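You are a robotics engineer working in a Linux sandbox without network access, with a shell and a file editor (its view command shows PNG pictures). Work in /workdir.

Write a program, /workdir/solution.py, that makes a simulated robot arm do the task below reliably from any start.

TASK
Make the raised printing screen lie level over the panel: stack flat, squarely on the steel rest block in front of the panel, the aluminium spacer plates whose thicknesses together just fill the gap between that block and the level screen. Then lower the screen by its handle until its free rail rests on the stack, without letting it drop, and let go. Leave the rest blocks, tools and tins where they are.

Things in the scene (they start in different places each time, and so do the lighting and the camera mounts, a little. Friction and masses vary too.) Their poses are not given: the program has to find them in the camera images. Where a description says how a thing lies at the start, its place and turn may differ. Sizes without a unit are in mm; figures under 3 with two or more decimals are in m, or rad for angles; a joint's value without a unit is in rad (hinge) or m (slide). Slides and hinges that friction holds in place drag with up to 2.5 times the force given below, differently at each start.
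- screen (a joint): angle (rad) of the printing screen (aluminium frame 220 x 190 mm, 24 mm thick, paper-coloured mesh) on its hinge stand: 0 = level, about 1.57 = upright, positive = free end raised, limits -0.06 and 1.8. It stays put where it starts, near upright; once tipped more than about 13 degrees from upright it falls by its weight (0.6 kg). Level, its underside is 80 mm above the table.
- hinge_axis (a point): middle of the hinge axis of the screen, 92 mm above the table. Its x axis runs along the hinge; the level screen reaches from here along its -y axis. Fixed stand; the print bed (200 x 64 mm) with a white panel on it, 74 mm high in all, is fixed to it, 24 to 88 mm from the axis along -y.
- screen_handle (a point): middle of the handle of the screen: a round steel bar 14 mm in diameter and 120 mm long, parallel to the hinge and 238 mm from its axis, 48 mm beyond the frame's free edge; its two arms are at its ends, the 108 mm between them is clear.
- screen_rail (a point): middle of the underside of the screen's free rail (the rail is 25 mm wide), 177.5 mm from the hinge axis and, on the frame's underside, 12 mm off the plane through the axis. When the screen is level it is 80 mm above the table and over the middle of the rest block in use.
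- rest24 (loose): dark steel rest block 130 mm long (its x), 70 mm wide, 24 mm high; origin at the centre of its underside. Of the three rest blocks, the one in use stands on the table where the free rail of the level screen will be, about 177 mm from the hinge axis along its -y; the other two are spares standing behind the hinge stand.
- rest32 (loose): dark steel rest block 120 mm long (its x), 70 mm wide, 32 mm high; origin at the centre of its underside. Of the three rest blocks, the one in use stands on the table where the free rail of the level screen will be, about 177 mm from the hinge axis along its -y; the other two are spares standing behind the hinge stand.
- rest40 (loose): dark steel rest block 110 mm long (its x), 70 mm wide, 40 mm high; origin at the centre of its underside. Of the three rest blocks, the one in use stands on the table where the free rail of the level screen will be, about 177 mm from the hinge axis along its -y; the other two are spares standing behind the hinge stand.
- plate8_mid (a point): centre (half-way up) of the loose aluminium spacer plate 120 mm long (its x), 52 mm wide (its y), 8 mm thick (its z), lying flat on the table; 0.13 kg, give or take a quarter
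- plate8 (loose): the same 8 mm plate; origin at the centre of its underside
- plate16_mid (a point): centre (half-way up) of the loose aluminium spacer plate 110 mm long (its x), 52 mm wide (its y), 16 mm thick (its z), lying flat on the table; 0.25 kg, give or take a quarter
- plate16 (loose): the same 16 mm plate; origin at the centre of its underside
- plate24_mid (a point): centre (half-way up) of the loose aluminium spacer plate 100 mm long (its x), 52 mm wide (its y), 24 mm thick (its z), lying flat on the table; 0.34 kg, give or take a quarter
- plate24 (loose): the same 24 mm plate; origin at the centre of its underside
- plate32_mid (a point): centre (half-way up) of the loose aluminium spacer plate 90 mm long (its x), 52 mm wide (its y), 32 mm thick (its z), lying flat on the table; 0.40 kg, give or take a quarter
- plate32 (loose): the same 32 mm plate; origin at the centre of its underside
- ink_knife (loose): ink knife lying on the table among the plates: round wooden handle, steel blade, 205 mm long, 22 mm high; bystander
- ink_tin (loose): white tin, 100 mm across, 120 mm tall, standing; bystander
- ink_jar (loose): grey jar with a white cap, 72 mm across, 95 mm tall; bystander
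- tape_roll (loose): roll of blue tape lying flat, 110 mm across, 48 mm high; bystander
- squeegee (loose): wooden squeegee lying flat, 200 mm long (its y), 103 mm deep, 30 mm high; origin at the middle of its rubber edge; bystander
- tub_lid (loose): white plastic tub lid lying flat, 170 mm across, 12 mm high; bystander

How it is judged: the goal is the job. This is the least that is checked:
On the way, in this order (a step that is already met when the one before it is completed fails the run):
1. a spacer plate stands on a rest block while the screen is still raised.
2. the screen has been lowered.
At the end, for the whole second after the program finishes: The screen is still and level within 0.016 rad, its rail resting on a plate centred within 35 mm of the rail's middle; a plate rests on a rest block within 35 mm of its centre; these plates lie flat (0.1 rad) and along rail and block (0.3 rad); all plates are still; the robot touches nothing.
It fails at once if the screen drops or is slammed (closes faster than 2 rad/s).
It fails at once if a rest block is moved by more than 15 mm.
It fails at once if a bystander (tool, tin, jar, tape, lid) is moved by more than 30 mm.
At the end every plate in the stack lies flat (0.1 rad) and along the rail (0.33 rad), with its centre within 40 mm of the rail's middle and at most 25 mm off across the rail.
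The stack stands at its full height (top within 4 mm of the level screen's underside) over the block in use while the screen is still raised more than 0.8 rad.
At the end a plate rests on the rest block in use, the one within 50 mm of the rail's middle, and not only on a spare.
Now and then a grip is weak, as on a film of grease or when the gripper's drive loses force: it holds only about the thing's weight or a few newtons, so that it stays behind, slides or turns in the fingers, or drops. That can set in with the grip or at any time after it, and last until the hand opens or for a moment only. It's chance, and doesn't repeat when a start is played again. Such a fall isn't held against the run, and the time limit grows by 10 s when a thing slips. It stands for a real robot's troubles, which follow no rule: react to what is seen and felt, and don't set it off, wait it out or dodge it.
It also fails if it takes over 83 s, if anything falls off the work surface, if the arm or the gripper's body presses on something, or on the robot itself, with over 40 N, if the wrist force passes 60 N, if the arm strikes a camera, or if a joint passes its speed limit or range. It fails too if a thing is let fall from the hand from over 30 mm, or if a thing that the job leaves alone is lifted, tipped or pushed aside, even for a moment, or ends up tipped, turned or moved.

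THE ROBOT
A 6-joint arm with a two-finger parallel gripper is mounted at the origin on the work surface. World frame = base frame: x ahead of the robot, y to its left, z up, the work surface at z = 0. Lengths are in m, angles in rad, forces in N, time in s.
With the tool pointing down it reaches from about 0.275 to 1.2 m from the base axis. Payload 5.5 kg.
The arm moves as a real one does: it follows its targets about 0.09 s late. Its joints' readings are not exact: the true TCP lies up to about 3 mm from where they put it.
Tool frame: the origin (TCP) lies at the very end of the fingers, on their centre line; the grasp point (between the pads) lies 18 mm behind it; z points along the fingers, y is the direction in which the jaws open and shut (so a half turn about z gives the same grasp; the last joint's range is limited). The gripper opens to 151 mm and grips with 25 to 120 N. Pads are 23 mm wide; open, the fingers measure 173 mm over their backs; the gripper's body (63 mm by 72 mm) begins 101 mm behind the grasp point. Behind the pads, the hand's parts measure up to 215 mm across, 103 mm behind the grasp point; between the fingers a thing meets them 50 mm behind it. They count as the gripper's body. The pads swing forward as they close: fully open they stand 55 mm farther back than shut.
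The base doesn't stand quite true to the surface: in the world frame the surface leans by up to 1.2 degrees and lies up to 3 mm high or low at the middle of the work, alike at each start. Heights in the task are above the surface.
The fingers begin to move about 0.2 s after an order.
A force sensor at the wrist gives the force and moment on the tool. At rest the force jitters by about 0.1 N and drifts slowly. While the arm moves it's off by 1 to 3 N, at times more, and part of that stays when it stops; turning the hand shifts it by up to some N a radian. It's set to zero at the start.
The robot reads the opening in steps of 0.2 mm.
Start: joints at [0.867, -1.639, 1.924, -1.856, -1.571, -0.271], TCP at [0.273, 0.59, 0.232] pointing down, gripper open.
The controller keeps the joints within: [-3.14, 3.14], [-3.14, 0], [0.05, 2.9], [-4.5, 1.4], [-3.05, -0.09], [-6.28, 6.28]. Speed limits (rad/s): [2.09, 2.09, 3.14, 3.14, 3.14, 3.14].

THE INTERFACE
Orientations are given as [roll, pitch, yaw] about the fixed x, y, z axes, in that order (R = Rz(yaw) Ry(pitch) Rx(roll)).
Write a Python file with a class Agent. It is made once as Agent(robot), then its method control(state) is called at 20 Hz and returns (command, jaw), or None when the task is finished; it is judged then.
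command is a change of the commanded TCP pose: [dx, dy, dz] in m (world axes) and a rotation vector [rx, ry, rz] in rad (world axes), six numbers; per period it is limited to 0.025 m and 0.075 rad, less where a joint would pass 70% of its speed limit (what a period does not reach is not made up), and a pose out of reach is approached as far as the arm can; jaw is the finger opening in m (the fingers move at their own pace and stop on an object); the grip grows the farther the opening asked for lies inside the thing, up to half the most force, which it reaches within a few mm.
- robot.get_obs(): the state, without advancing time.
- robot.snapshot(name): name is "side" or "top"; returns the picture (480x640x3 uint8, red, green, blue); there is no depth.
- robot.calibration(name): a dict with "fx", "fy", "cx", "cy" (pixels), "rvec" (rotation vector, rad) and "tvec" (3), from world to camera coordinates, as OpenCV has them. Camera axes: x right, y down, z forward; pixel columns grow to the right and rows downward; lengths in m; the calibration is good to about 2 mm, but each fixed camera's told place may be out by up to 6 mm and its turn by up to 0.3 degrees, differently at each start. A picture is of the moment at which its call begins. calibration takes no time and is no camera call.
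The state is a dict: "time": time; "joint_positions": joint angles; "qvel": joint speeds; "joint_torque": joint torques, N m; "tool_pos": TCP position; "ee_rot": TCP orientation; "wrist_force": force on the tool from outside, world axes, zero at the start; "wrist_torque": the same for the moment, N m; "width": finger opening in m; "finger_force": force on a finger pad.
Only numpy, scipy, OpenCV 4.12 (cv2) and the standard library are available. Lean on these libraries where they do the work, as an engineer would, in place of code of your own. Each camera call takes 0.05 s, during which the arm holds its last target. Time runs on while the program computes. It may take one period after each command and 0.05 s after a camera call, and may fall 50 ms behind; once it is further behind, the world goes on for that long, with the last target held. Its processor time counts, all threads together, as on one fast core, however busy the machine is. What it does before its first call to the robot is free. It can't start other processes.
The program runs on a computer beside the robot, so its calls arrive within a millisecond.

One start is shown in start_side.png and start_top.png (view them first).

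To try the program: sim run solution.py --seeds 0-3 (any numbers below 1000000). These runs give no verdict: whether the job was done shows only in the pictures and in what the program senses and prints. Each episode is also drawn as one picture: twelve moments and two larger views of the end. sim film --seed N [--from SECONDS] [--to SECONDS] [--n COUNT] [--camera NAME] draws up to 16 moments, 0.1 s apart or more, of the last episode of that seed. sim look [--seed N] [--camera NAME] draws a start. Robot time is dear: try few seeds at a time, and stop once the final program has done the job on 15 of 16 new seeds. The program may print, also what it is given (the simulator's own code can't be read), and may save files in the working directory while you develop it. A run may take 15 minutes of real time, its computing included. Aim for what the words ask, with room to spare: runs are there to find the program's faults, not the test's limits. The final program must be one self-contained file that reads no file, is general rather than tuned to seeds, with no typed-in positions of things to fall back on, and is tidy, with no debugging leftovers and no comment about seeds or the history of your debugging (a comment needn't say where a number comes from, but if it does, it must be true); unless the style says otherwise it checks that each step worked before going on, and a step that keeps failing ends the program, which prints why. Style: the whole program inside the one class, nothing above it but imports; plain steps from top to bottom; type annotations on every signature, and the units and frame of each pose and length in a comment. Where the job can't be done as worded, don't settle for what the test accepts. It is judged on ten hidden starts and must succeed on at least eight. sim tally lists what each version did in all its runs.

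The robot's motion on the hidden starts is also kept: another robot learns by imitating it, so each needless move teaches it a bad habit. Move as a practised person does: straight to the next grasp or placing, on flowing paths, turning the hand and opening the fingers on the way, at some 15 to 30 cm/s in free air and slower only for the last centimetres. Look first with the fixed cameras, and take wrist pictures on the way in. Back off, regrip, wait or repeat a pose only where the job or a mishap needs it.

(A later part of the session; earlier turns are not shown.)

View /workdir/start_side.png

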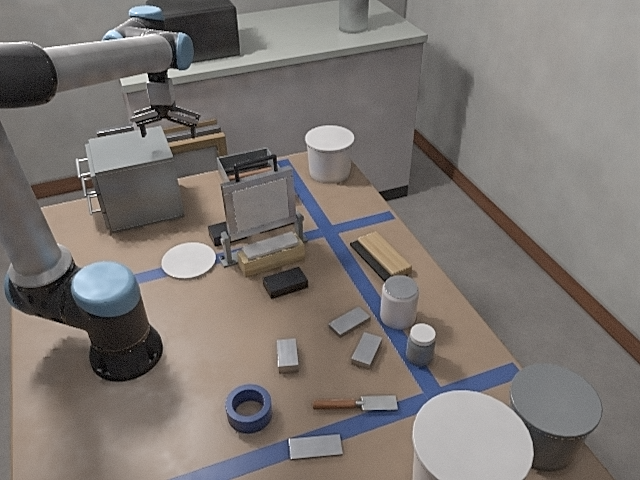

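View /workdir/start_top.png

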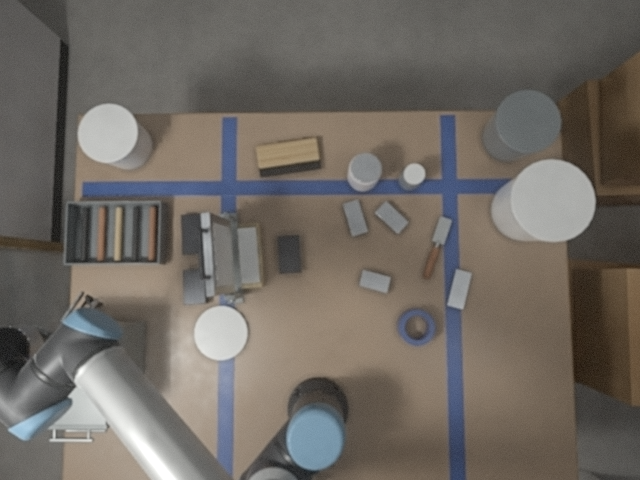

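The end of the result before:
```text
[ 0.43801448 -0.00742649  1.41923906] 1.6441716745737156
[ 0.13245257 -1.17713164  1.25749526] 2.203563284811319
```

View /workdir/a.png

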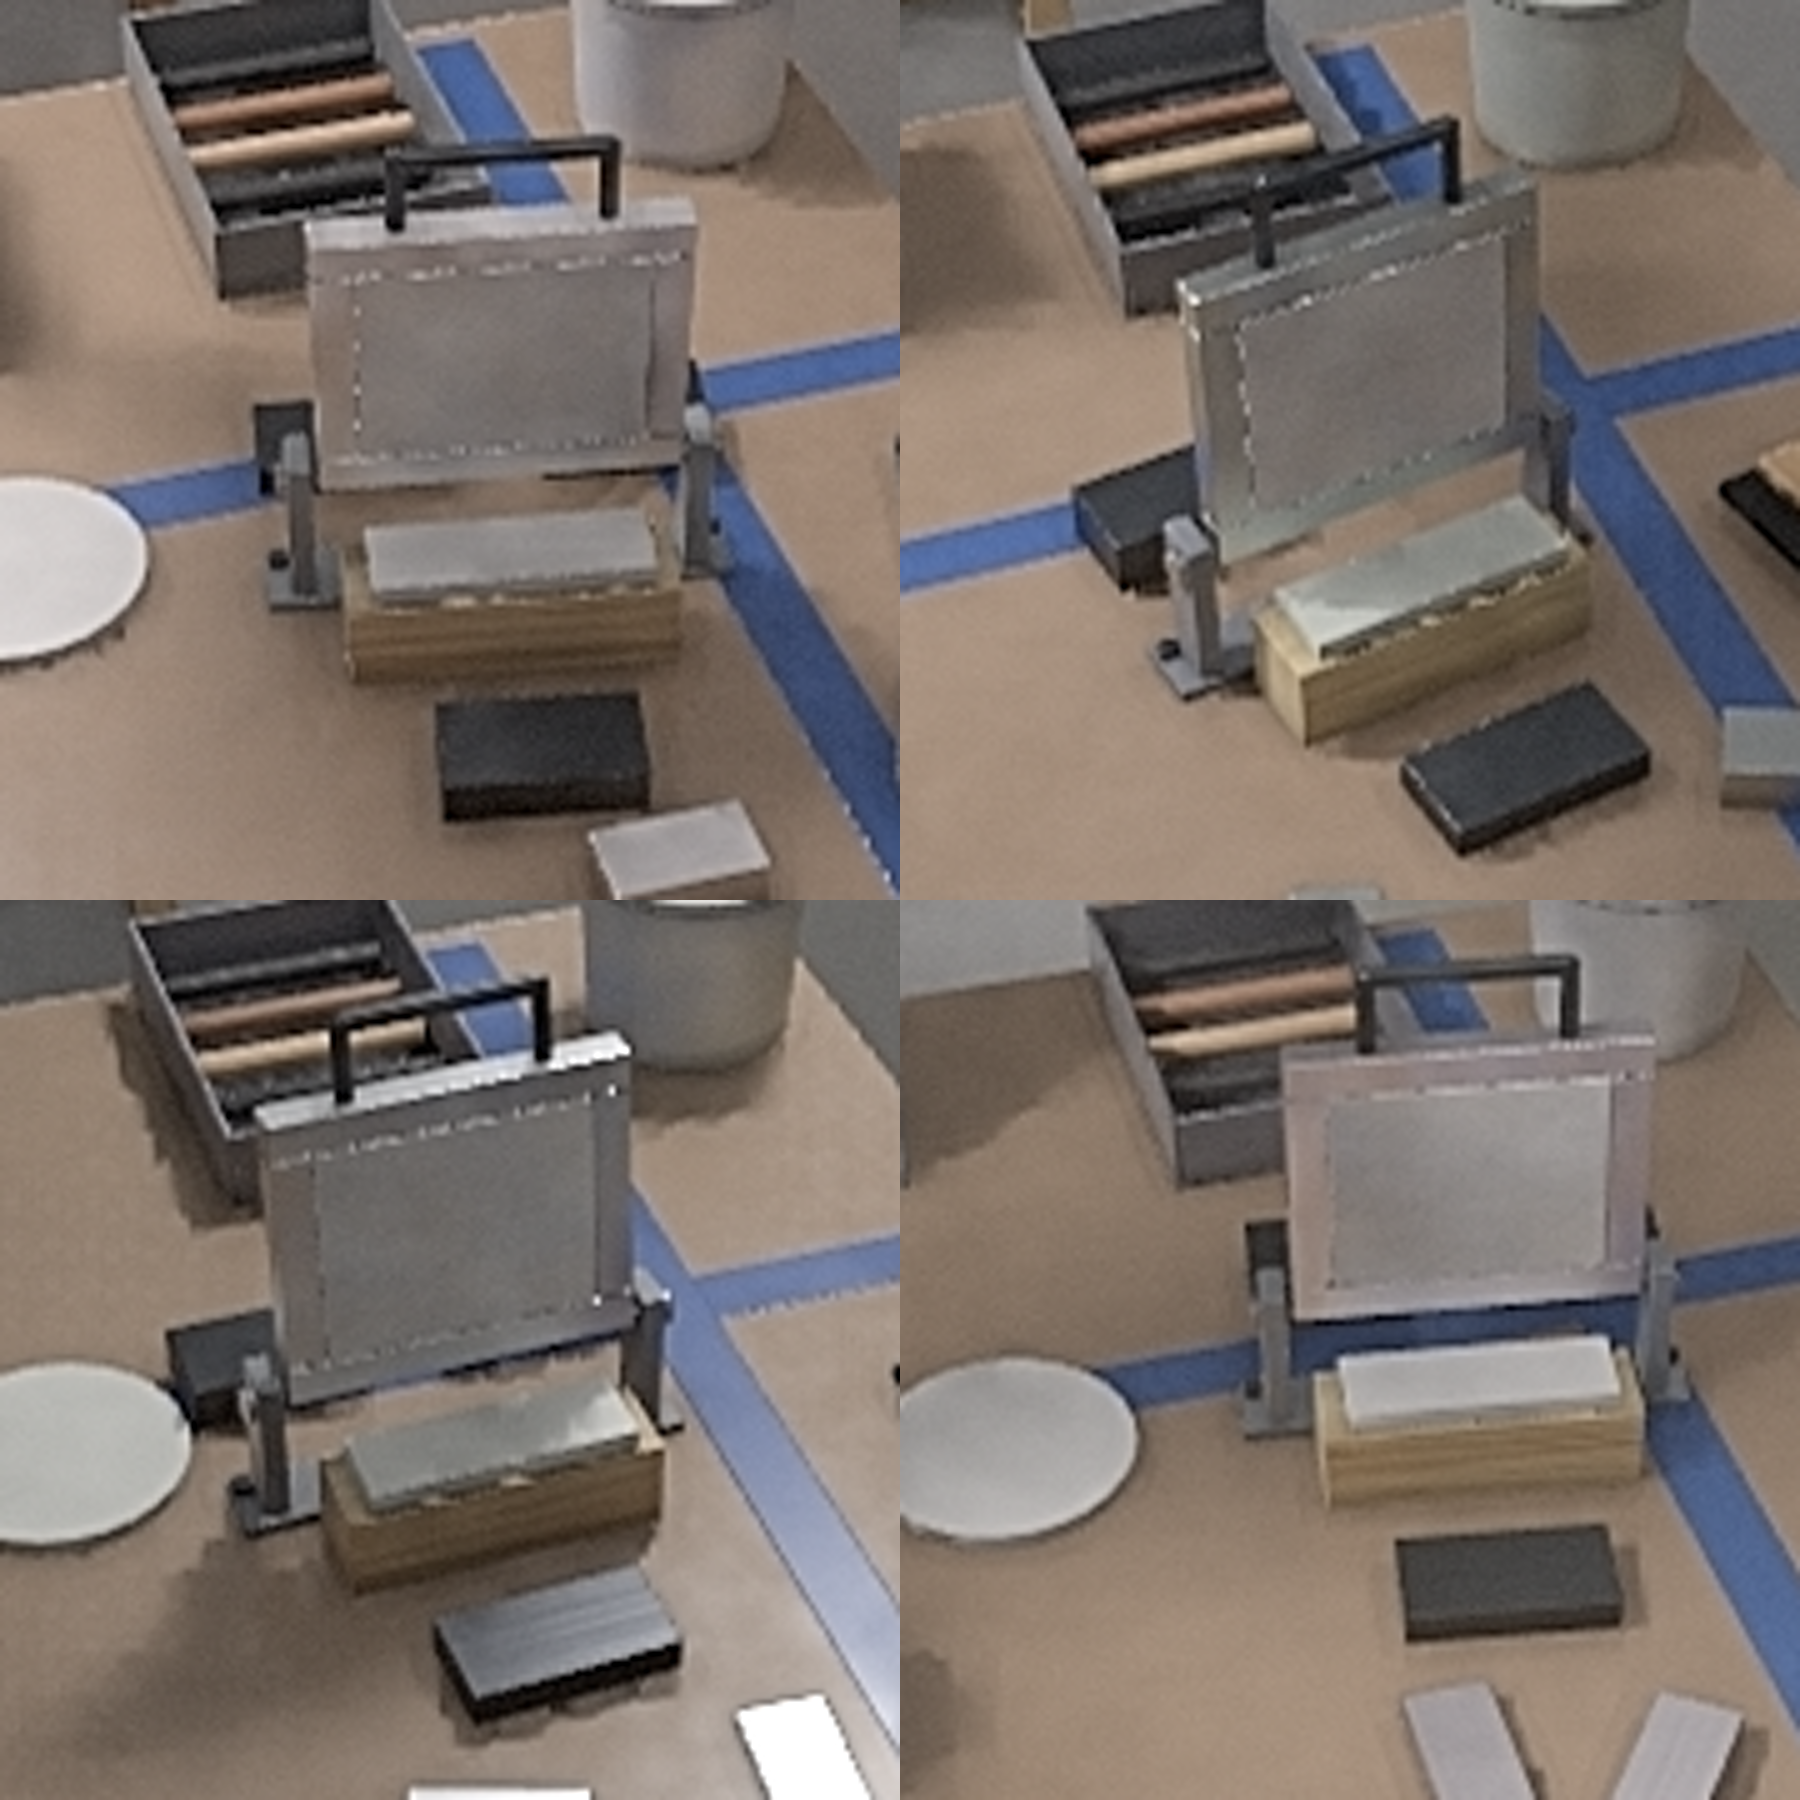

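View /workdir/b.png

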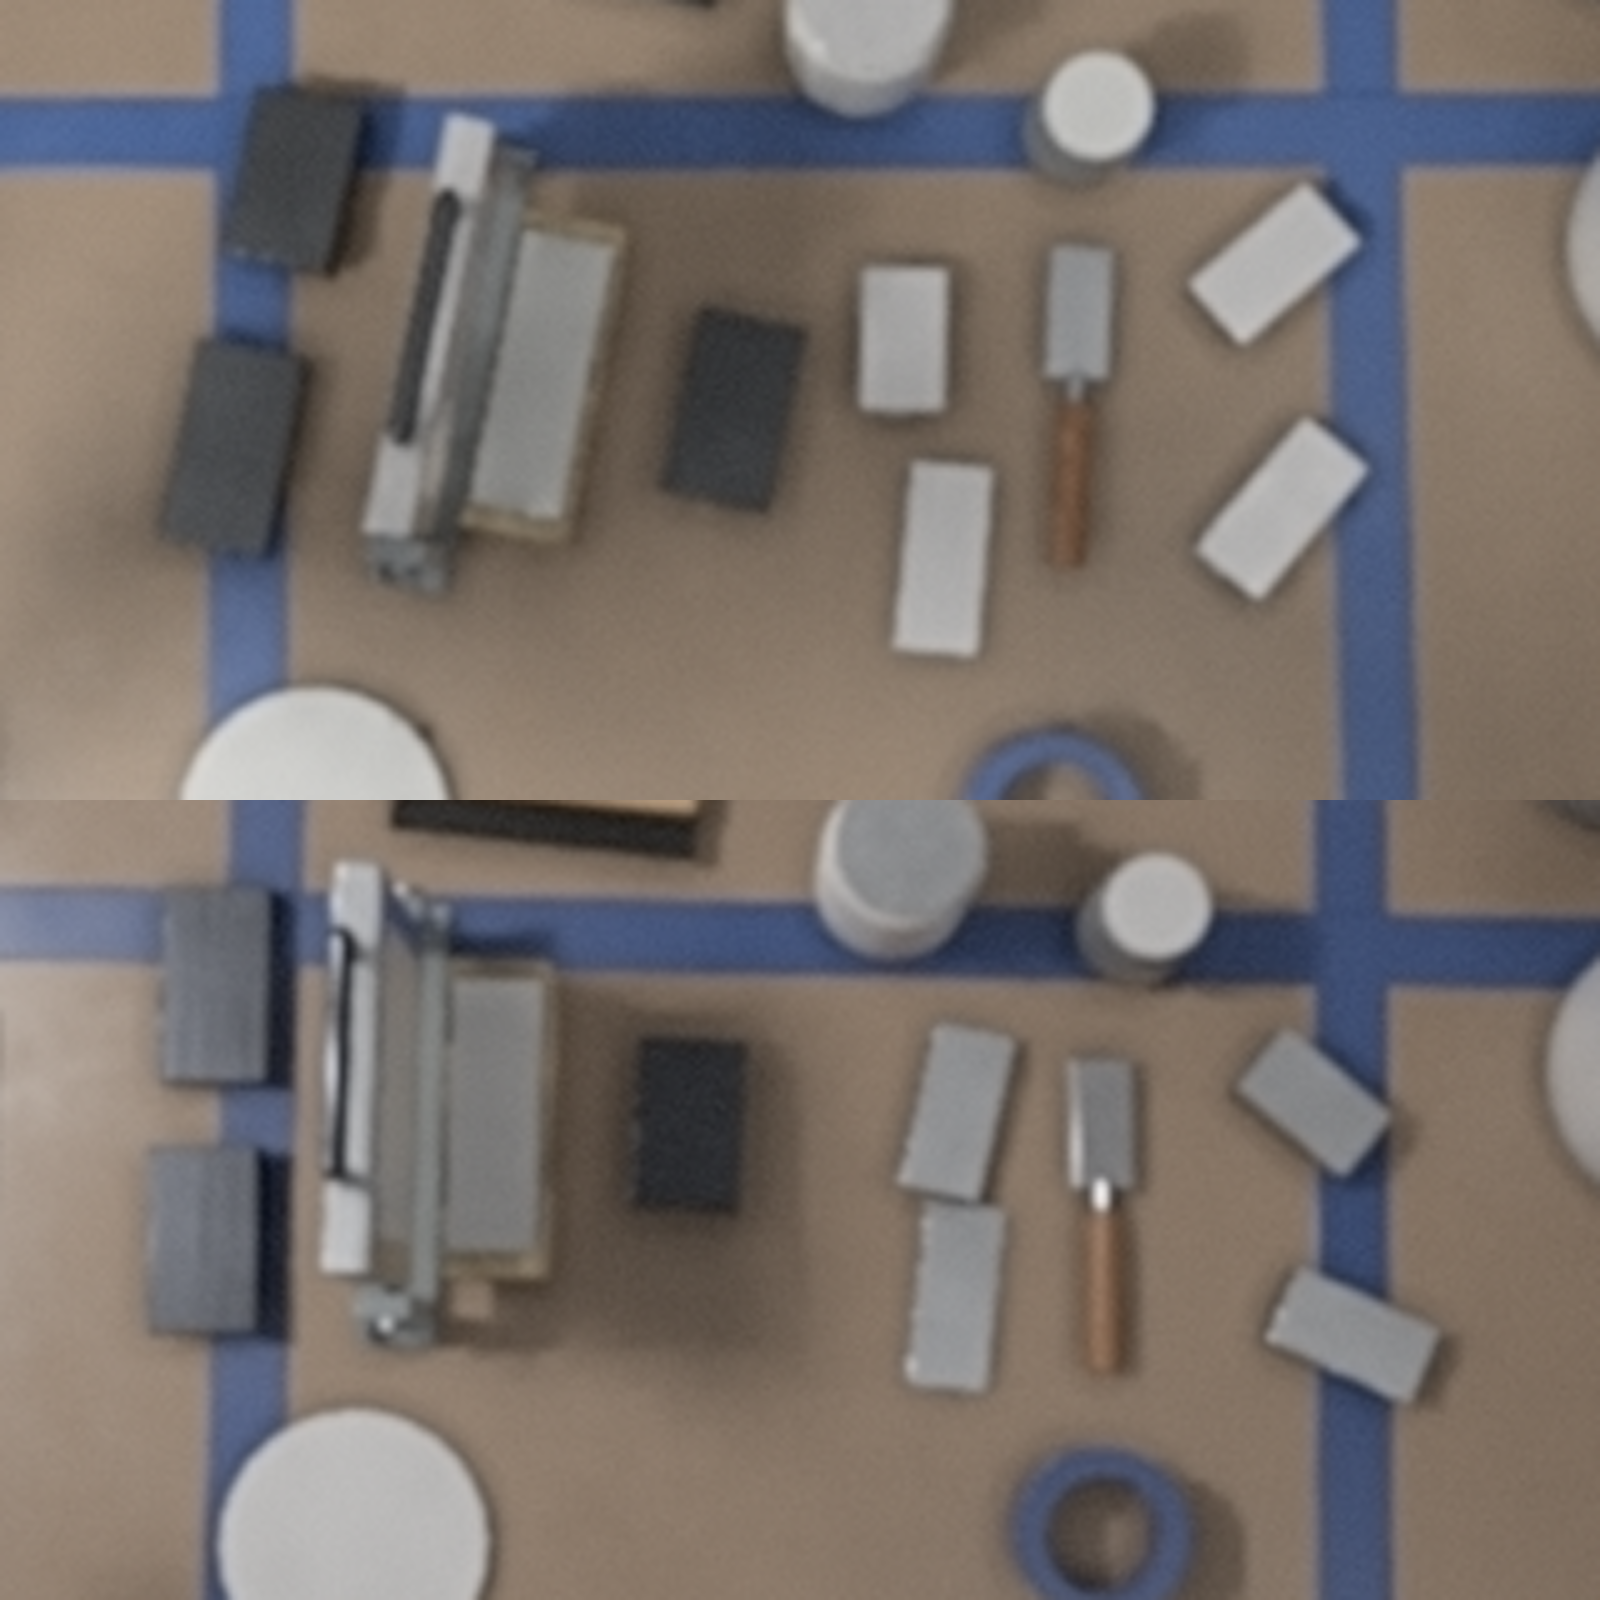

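```bash
cd /workdir; cat > util.py <<'E'
import pickle,cv2,numpy as np
def load(i):
    return pickle.load(open(f'/workdir/cap/{i}.pkl','rb'))
def proj(k,P):
    R=cv2.Rodrigues(np.array(k['rvec']))[0];Q=np.asarray(P)@R.T+k['tvec']
    return Q[...,:2]/Q[...,2:]*[k['fx'],k['fy']]+[k['cx'],k['cy']]
def ortho(im,k,z,res=.002,xr=(0.1,.95),yr=(-.8,.6)):
    x=np.arange(xr[1],xr[0],-res);y=np.arange(yr[1],yr[0],-res)
    X,Y=np.meshgrid(x,y,indexing='ij');uv=proj(k,np.stack([X,Y,0*X+z],-1)).astype(np.float32)
    return cv2.remap(im,uv,None,cv2.INTER_CUBIC)
E
python3 - <<'E'
from util import *
# scatter of table texture between starts, per camera
rows=[]
for c in('top','side'):
  O=[ortho(np.mean(load(i)[c],0).astype(np.float32),load(i)[c+'_cal'],0) for i in range(16)]
  B=[np.clip((o[...,2]-o[...,0])/(o.sum(-1)+1)*5,-0.2,.5) for o in O]
  m=np.median(O,0); rows.append(m)
  M=np.median(B,0)
  for (cx,cy) in((.69,-.42),(.69,.28)):
    r=int((.95-cx)/.002);q=int((.6-cy)/.002);out=[]
    for b in B:
      s=cv2.matchTemplate(b[r-50:r+50,q-50:q+50],M[r-40:r+40,q-40:q+40],cv2.TM_CCOEFF_NORMED)
      s=cv2.resize(s,None,fx=4,fy=4,interpolation=cv2.INTER_CUBIC)
      a=np.unravel_index(s.argmax(),s.shape);out.append(-(np.array(a)-41.5)/2)
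    print(c,cy,np.round(out).T,np.std(out,0))
cv2.imwrite('a.png',np.vstack([np.hstack(rows),np.hstack([ortho(load(0)[c][0],load(0)[c+'_cal'],0) for c in('top','side')])])[:,:,::-1])
E
```

View /workdir/a.png

```text
top -0.42 [[ 5. -7.  6.  2. -3. -2. -1.  4. -1.  7. -1. -5. -2. 11. -1. -1.]
 [-1.  9. -3. -7.  3. -1. -3. -2. -8.  1.  3. -1.  4.  3.  3.  3.]] [4.58598408 4.1691529 ]
top 0.28 [[ 6. -7.  7. -1.  9. 14. -1.  4. -1.  7. 11. -7.  1. 13. -1.  3.]
 [-0.  7. -1. -7.  1. -3. -2. -2. -7.  1. -1. -2.  3.  5.  5.  3.]] [6.24718687 3.85668555]
side -0.42 [[ -2.   1.  13.   5.  -3.   3.  11.   1.  -1.  -4.  -3.   5.  -1.  -1.
    1.  -1.]
 [ -0.  -7.   2.  -6.  -3.   3.   5.   3. -11.   4.   7.   2.   1.  -3.
   -3.  -3.]] [4.68999933 4.76303721]
side 0.28 [[  8.   1.   9.   2.  -6.   9.  10.   1.  -3.  -1.  -1.  -2. -17.   1.
    1.  -0.]
 [  1.  -9.   6. -12.  -5.   5.   9.   6. -11.   7.   7. -21.  -1.   3.
   -1.  -1.]] [6.37185891 8.12211487]
[ WARN:0@1.197] global loadsave.cpp:1063 imwrite_ Unsupported depth image for selected encoder is fallbacked to CV_8U.
```

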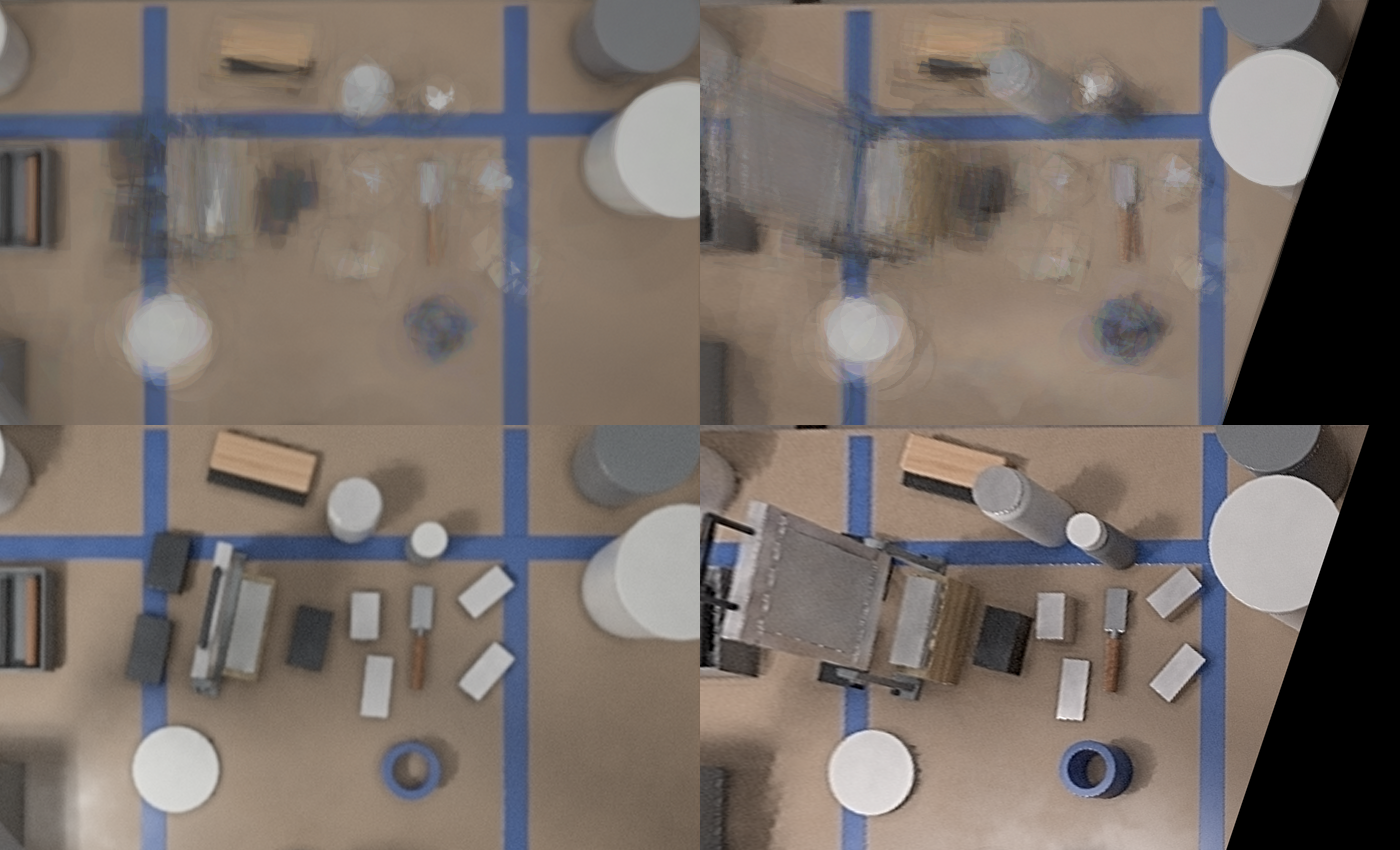

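```bash
cd /workdir; cat > probe.py <<'E'
import numpy as np, cv2, pickle
from scipy.spatial.transform import Rotation as Ro
class Agent:
    def __init__(s, robot):
        s.r=robot; s.g=s.run(); s.log=[]; s.pics=[]
    def control(s, st):
        s.st=st
        c=next(s.g,None)
        s.log.append((st,s.p.copy()))
        if c is None: pickle.dump((s.log,s.pics,{c:s.r.calibration(c) for c in('top','side')}),open('/workdir/probe.pkl','wb'))
        return c
    def to(s,p,R):
        d=np.r_[p-s.p,(R*s.R.inv()).as_rotvec()]; s.p=p; s.R=R; return d,s.jaw
    def mv(s,p,R=None,v=.3):
        p=np.array(p);p0=s.p;R0=s.R;rv=((R if R is not None else R0)*R0.inv()).as_rotvec()
        n=int(max(np.linalg.norm(p-p0)/v,np.linalg.norm(rv)/.9,.3)*20*1.3)
        for i in range(1,n+1):
            u=i/n;u=u*u*(3-2*u); yield s.to(p0+u*(p-p0),Ro.from_rotvec(rv*u)*R0)
    def wait(s,n):
        for i in range(n): yield s.to(s.p,s.R)
    def pic(s): s.pics.append((s.st,s.r.snapshot('side'),s.r.snapshot('top')))
    def run(s):
        s.p=s.st['tool_pos'].copy(); s.R=Ro.from_euler('xyz',s.st['ee_rot']); s.jaw=0.
        yield from s.mv([.3,.5,.42]); yield from s.mv([.33,-.02,.42],Ro.from_euler('xyz',[np.pi,0,0]))
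        for k,(x,y) in enumerate(((.33,-.02),(.68,.0),(.78,-.40),(.42,-.52),(.28,-.40))):
            yield from s.mv([x,y,.17]); yield from s.mv([x,y,.018]); yield from s.wait(5)
            f0=s.st['wrist_force'][2]
            while s.st['wrist_force'][2]-f0<4: yield s.to(s.p-[0,0,.0004],s.R)
            a=s.st['tool_pos'].copy(); yield from s.wait(5)
            print(a,s.st['tool_pos'],s.p,s.st['wrist_force'][2]-f0)
            s.pic()
            if k==4:
                for w in(.052,.076,.11):
                    s.jaw=w; yield from s.wait(16); s.pic()
                    f0=s.st['wrist_force'][2]
                    while s.st['wrist_force'][2]-f0<4: yield s.to(s.p-[0,0,.0004],s.R)
                    print(w,s.st['width'],s.st['tool_pos'])
                    yield from s.mv(s.p+[0,0,.002])
            yield from s.mv([x,y,.17])
        s.jaw=.076
        yield from s.mv([.35,-.3,.2],Ro.from_euler('xyz',[np.pi,0,-1.2])); yield from s.wait(8); s.pic()
        s.jaw=.04; yield from s.wait(16); s.pic()
E
sim run probe.py --seeds 0; python3 - <<'E'
import pickle,numpy as np,cv2
log,pics,cal=pickle.load(open('probe.pkl','rb'))
np.set_printoptions(precision=4,suppress=True,linewidth=200)
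for st,p in log[:150:4]: print(round(st['time'],2),st['tool_pos']-p,st['wrist_force'].round(1),st['width'],st['finger_force'])
cv2.imwrite('a.png',np.vstack([np.hstack([pics[i][j] for i in(0,3,8)]) for j in(1,2)])[:,:,::-1])
E
```

View /workdir/a.png

```text
seed 0: ran (40.85 s)
  peaks (forces smoothed over 0.04 s; joint_speed as a share of its limit): {'wrist_N': 33.7, 'joint_speed': 0.5}
  printed:
    [ 0.33005358 -0.02007548  0.0019501 ] [ 0.33014519 -0.02021068  0.0018003 ] [ 0.33   -0.02    0.0012] 29.589996939390723
    [ 6.80010881e-01  1.52133884e-05 -2.92891132e-03] [ 6.80141524e-01 -4.26999936e-05 -3.09710643e-03] [ 0.68    0.     -0.0036] 14.247936365706918
    [ 0.78004303 -0.40007118  0.0012845 ] [ 0.78009143 -0.40015689  0.00122399] [ 7.8e-01 -4.0e-01  4.0e-04] 13.646580880559899
    [ 0.42003243 -0.52014191  0.00720187] [ 0.42002114 -0.52022311  0.00702179] [ 0.42   -0.52    0.0064] 16.75613286526553
    [ 0.28001108 -0.39997191  0.0074729 ] [ 0.28004534 -0.40025029  0.00729578] [ 0.28   -0.4     0.0068] 19.04871982913289
    0.052 0.05208 [ 0.28004113 -0.40010501  0.0031812 ]
    0.076 0.07602 [ 0.28001    -0.4001105  -0.00201928]
    0.11 0.11004 [ 0.28002807 -0.40001376 -0.01412133]
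seed 0 drawn, picture: /workdir/pics/film_19_0.png
1 run
0.0 [-0.0002  0.0008 -0.0017] [0. 0. 0.] 0.15078 0.0
0.2 [-0.0039  0.0116 -0.0257] [-1.1  2.1 -2. ] 0.15078 0.0
0.4 [-0.0057  0.0183 -0.0389] [-1.6  0.5 -0. ] 0.12684 0.0
0.6 [-0.0051  0.0174 -0.036 ] [-1.2 -0.3  0.2] 0.08946 0.0
0.8 [-0.0023  0.0088 -0.0175] [-0.4 -0.5  0.7] 0.056490000000000005 0.0
1.0 [-0.0001  0.0064  0.0004] [0.2 0.9 0.2] 0.02457 0.0
1.2 [-0.0011  0.0192 -0.    ] [ 0.8  2.  -0.4] 0.0 0.0
1.4 [-0.0016  0.0295  0.    ] [ 0.4  2.4 -0.6] -0.0 0.0
1.6 [-0.002   0.037   0.0001] [1.  1.6 0.5] 0.0 0.0
1.8 [-0.0022  0.0418  0.0001] [ 0.4  0.8 -0.5] 0.0 0.0
2.0 [-0.0023  0.0438  0.0001] [ 2.4 -1.   0.3] 0.0 0.0
2.2 [-0.0022  0.043   0.0002] [ 1.1 -2.2  0.2] 0.0 0.0
2.4 [-0.002   0.0395  0.0001] [ 3.3 -2.6 -1.1] 0.0 0.0
2.6 [-0.0017  0.0332  0.0001] [ 3.1 -4.3 -0.3] 0.0 0.0
2.8 [-0.0012  0.0241  0.    ] [ 4.9 -3.9 -1.4] 0.0 0.0
3.0 [-0.0006  0.0122 -0.    ] [ 3.4 -5.9  0.4] 0.0 0.0
3.2 [0.     0.0006 0.0063] [ 3.9 -4.9  0.7] 0.0 0.0
3.4 [ 0.0003 -0.0002  0.0311] [ 3.5 -4.5  2.6] 0.0 0.0
3.6 [ 0.0003 -0.0002  0.0438] [ 3.2 -3.5 -0.7] -0.0 0.0
3.8 [ 0.0002 -0.0001  0.0433] [ 4.8 -4.4  0.7] 0.0 0.0
4.0 [-0.      0.0001  0.0295] [ 2.9 -3.1 -1.6] 0.0 0.0
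4.2 [-0.0004  0.0003  0.0069] [ 4.6 -4.4 -1.7] -0.0 0.0
4.4 [ 0.0006 -0.0003  0.0352] [ 3.2 -3.3  3.1] 0.0 0.0
4.6 [ 0.0005 -0.0003  0.0426] [ 4.9 -3.1 -0. ] 0.0 0.0
4.8 [-0.0003  0.0002  0.0159] [ 3.6 -4.4 -3.4] 0.0 0.0
5.0 [-0.0004  0.0003 -0.0003] [ 4.2 -3.9 -0.2] 0.0 0.0
5.2 [0.    0.    0.001] [ 3.9 -4.  -0. ] -0.0 0.0
5.4 [-0.     0.     0.001] [ 3.9 -3.5 -0.3] 0.0 0.0
5.6 [0.    0.    0.001] [ 3.9 -3.8  0.1] 0.0 0.0
5.8 [-0.     0.     0.001] [ 4.2 -3.8  0.1] -0.0 0.0
6.0 [-0.     0.     0.001] [ 4.4 -3.6  0.3] -0.0 0.0
6.2 [0.    0.    0.001] [ 4.1 -3.7  0.1] 0.0 0.0
6.4 [0.    0.    0.001] [ 4.1 -3.8 -0.1] 0.0 0.0
6.6 [-0.     0.     0.001] [ 4.  -3.9  0.1] 0.0 0.0
6.8 [ 0.     -0.      0.0011] [ 3.9 -3.7  0. ] 0.0 0.0
7.0 [0.    0.    0.001] [ 3.9 -3.5  0.2] 0.0 0.0
7.2 [ 0.0001 -0.0001  0.0008] [-1.7 -1.5 13.3] 0.0 6.605419881255443
7.4 [ 0.0002 -0.0002  0.0006] [-10.7   3.8  29.6] 0.0 14.70558953422369
```

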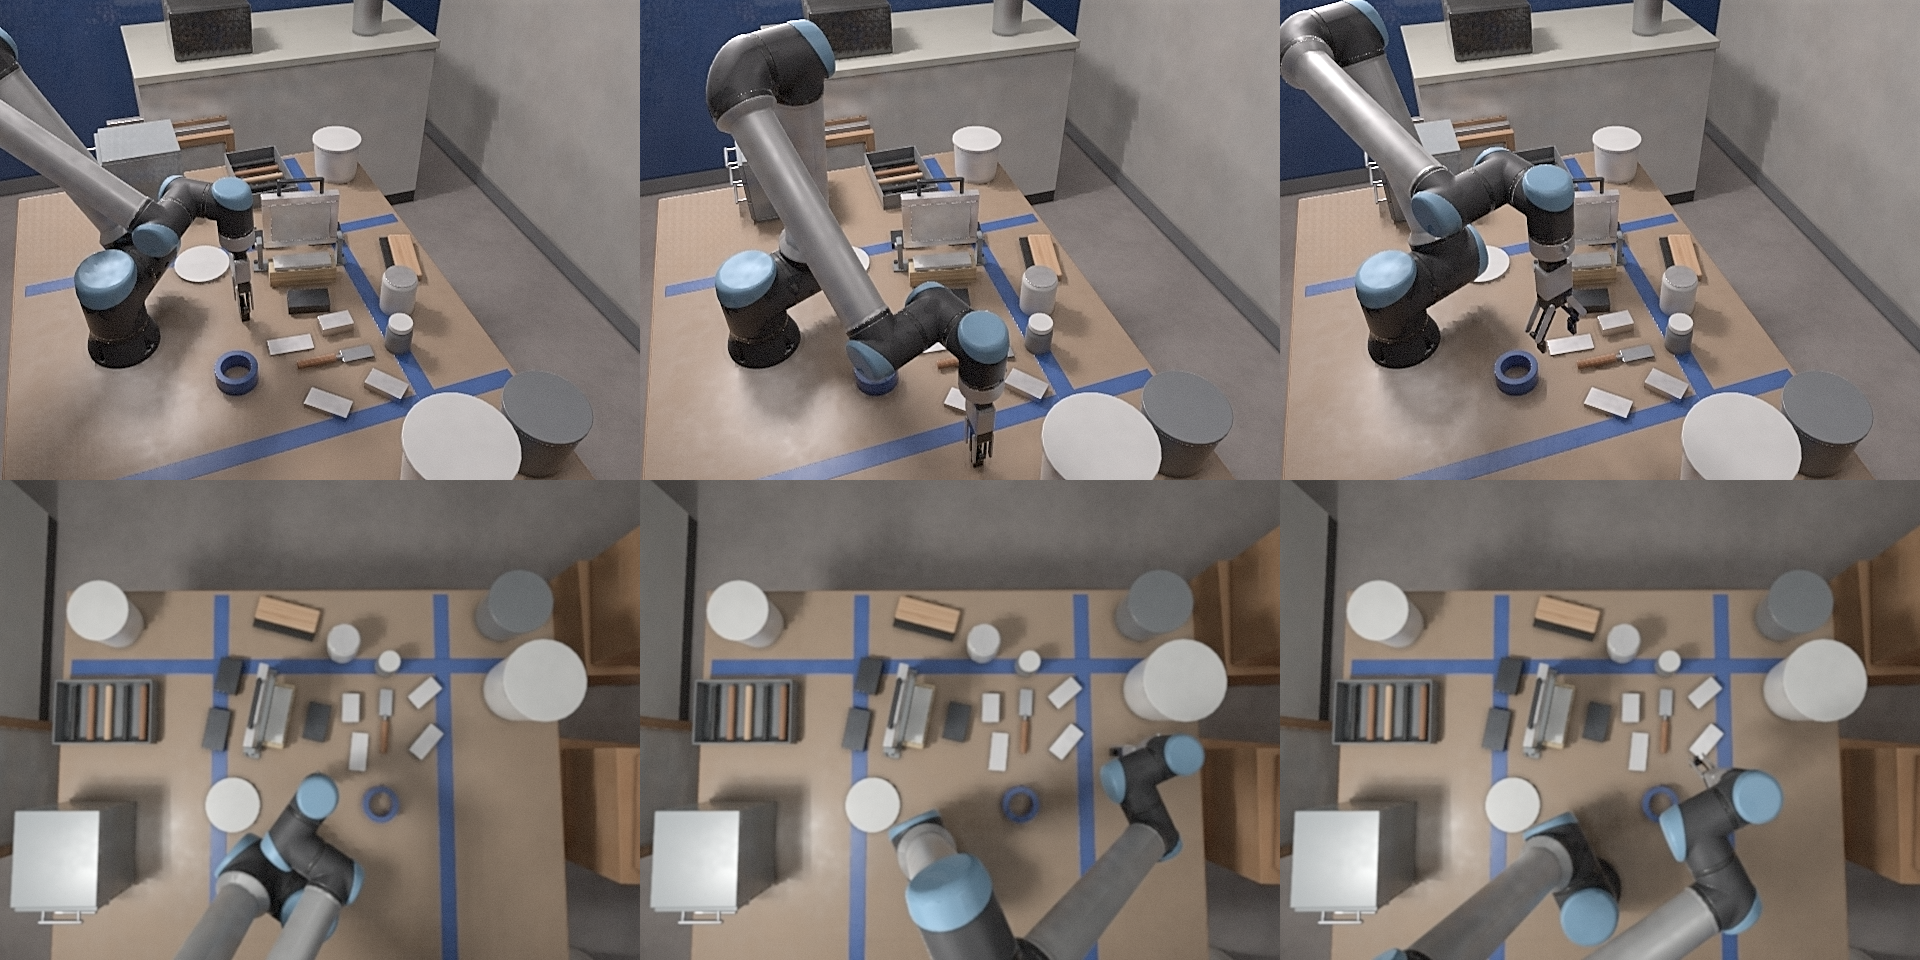

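```bash
cd /workdir; python3 - <<'E'
from util import *
z=lambda a,f: cv2.resize(a,None,fx=f,fy=f,interpolation=cv2.INTER_CUBIC)
rows=[]
for c,(u,v) in(('top',(250,360)),('side',(50,245))):
  r=[]
  for i in(0,3,5):
    d=load(i);im=np.mean(d[c],0)[v:v+120 if c=='top' else v+135,u:u+130,::-1]
    im=z((255*(im/255)**.7).astype(np.uint8),5).copy()
    a=np.linspace(0,6.28,40)
    for p in proj(d[c+'_cal'],np.c_[.095*np.cos(a),.095*np.sin(a),0*a]): cv2.circle(im,tuple(((p-[u,v]+.5)*5).astype(int)),1,(0,255,0),-1)
    r.append(im)
  rows.append(np.hstack(r))
log,pics,cal=pickle.load(open('probe.pkl','rb'))
rows.append(np.hstack([z(pics[i][1][230:360,210:340,::-1],5) for i in(8,9)]+[z(pics[0][1][200:330,180:310,::-1],5)]))
cv2.imwrite('a.png',np.vstack(rows))
E
```

View /workdir/a.png

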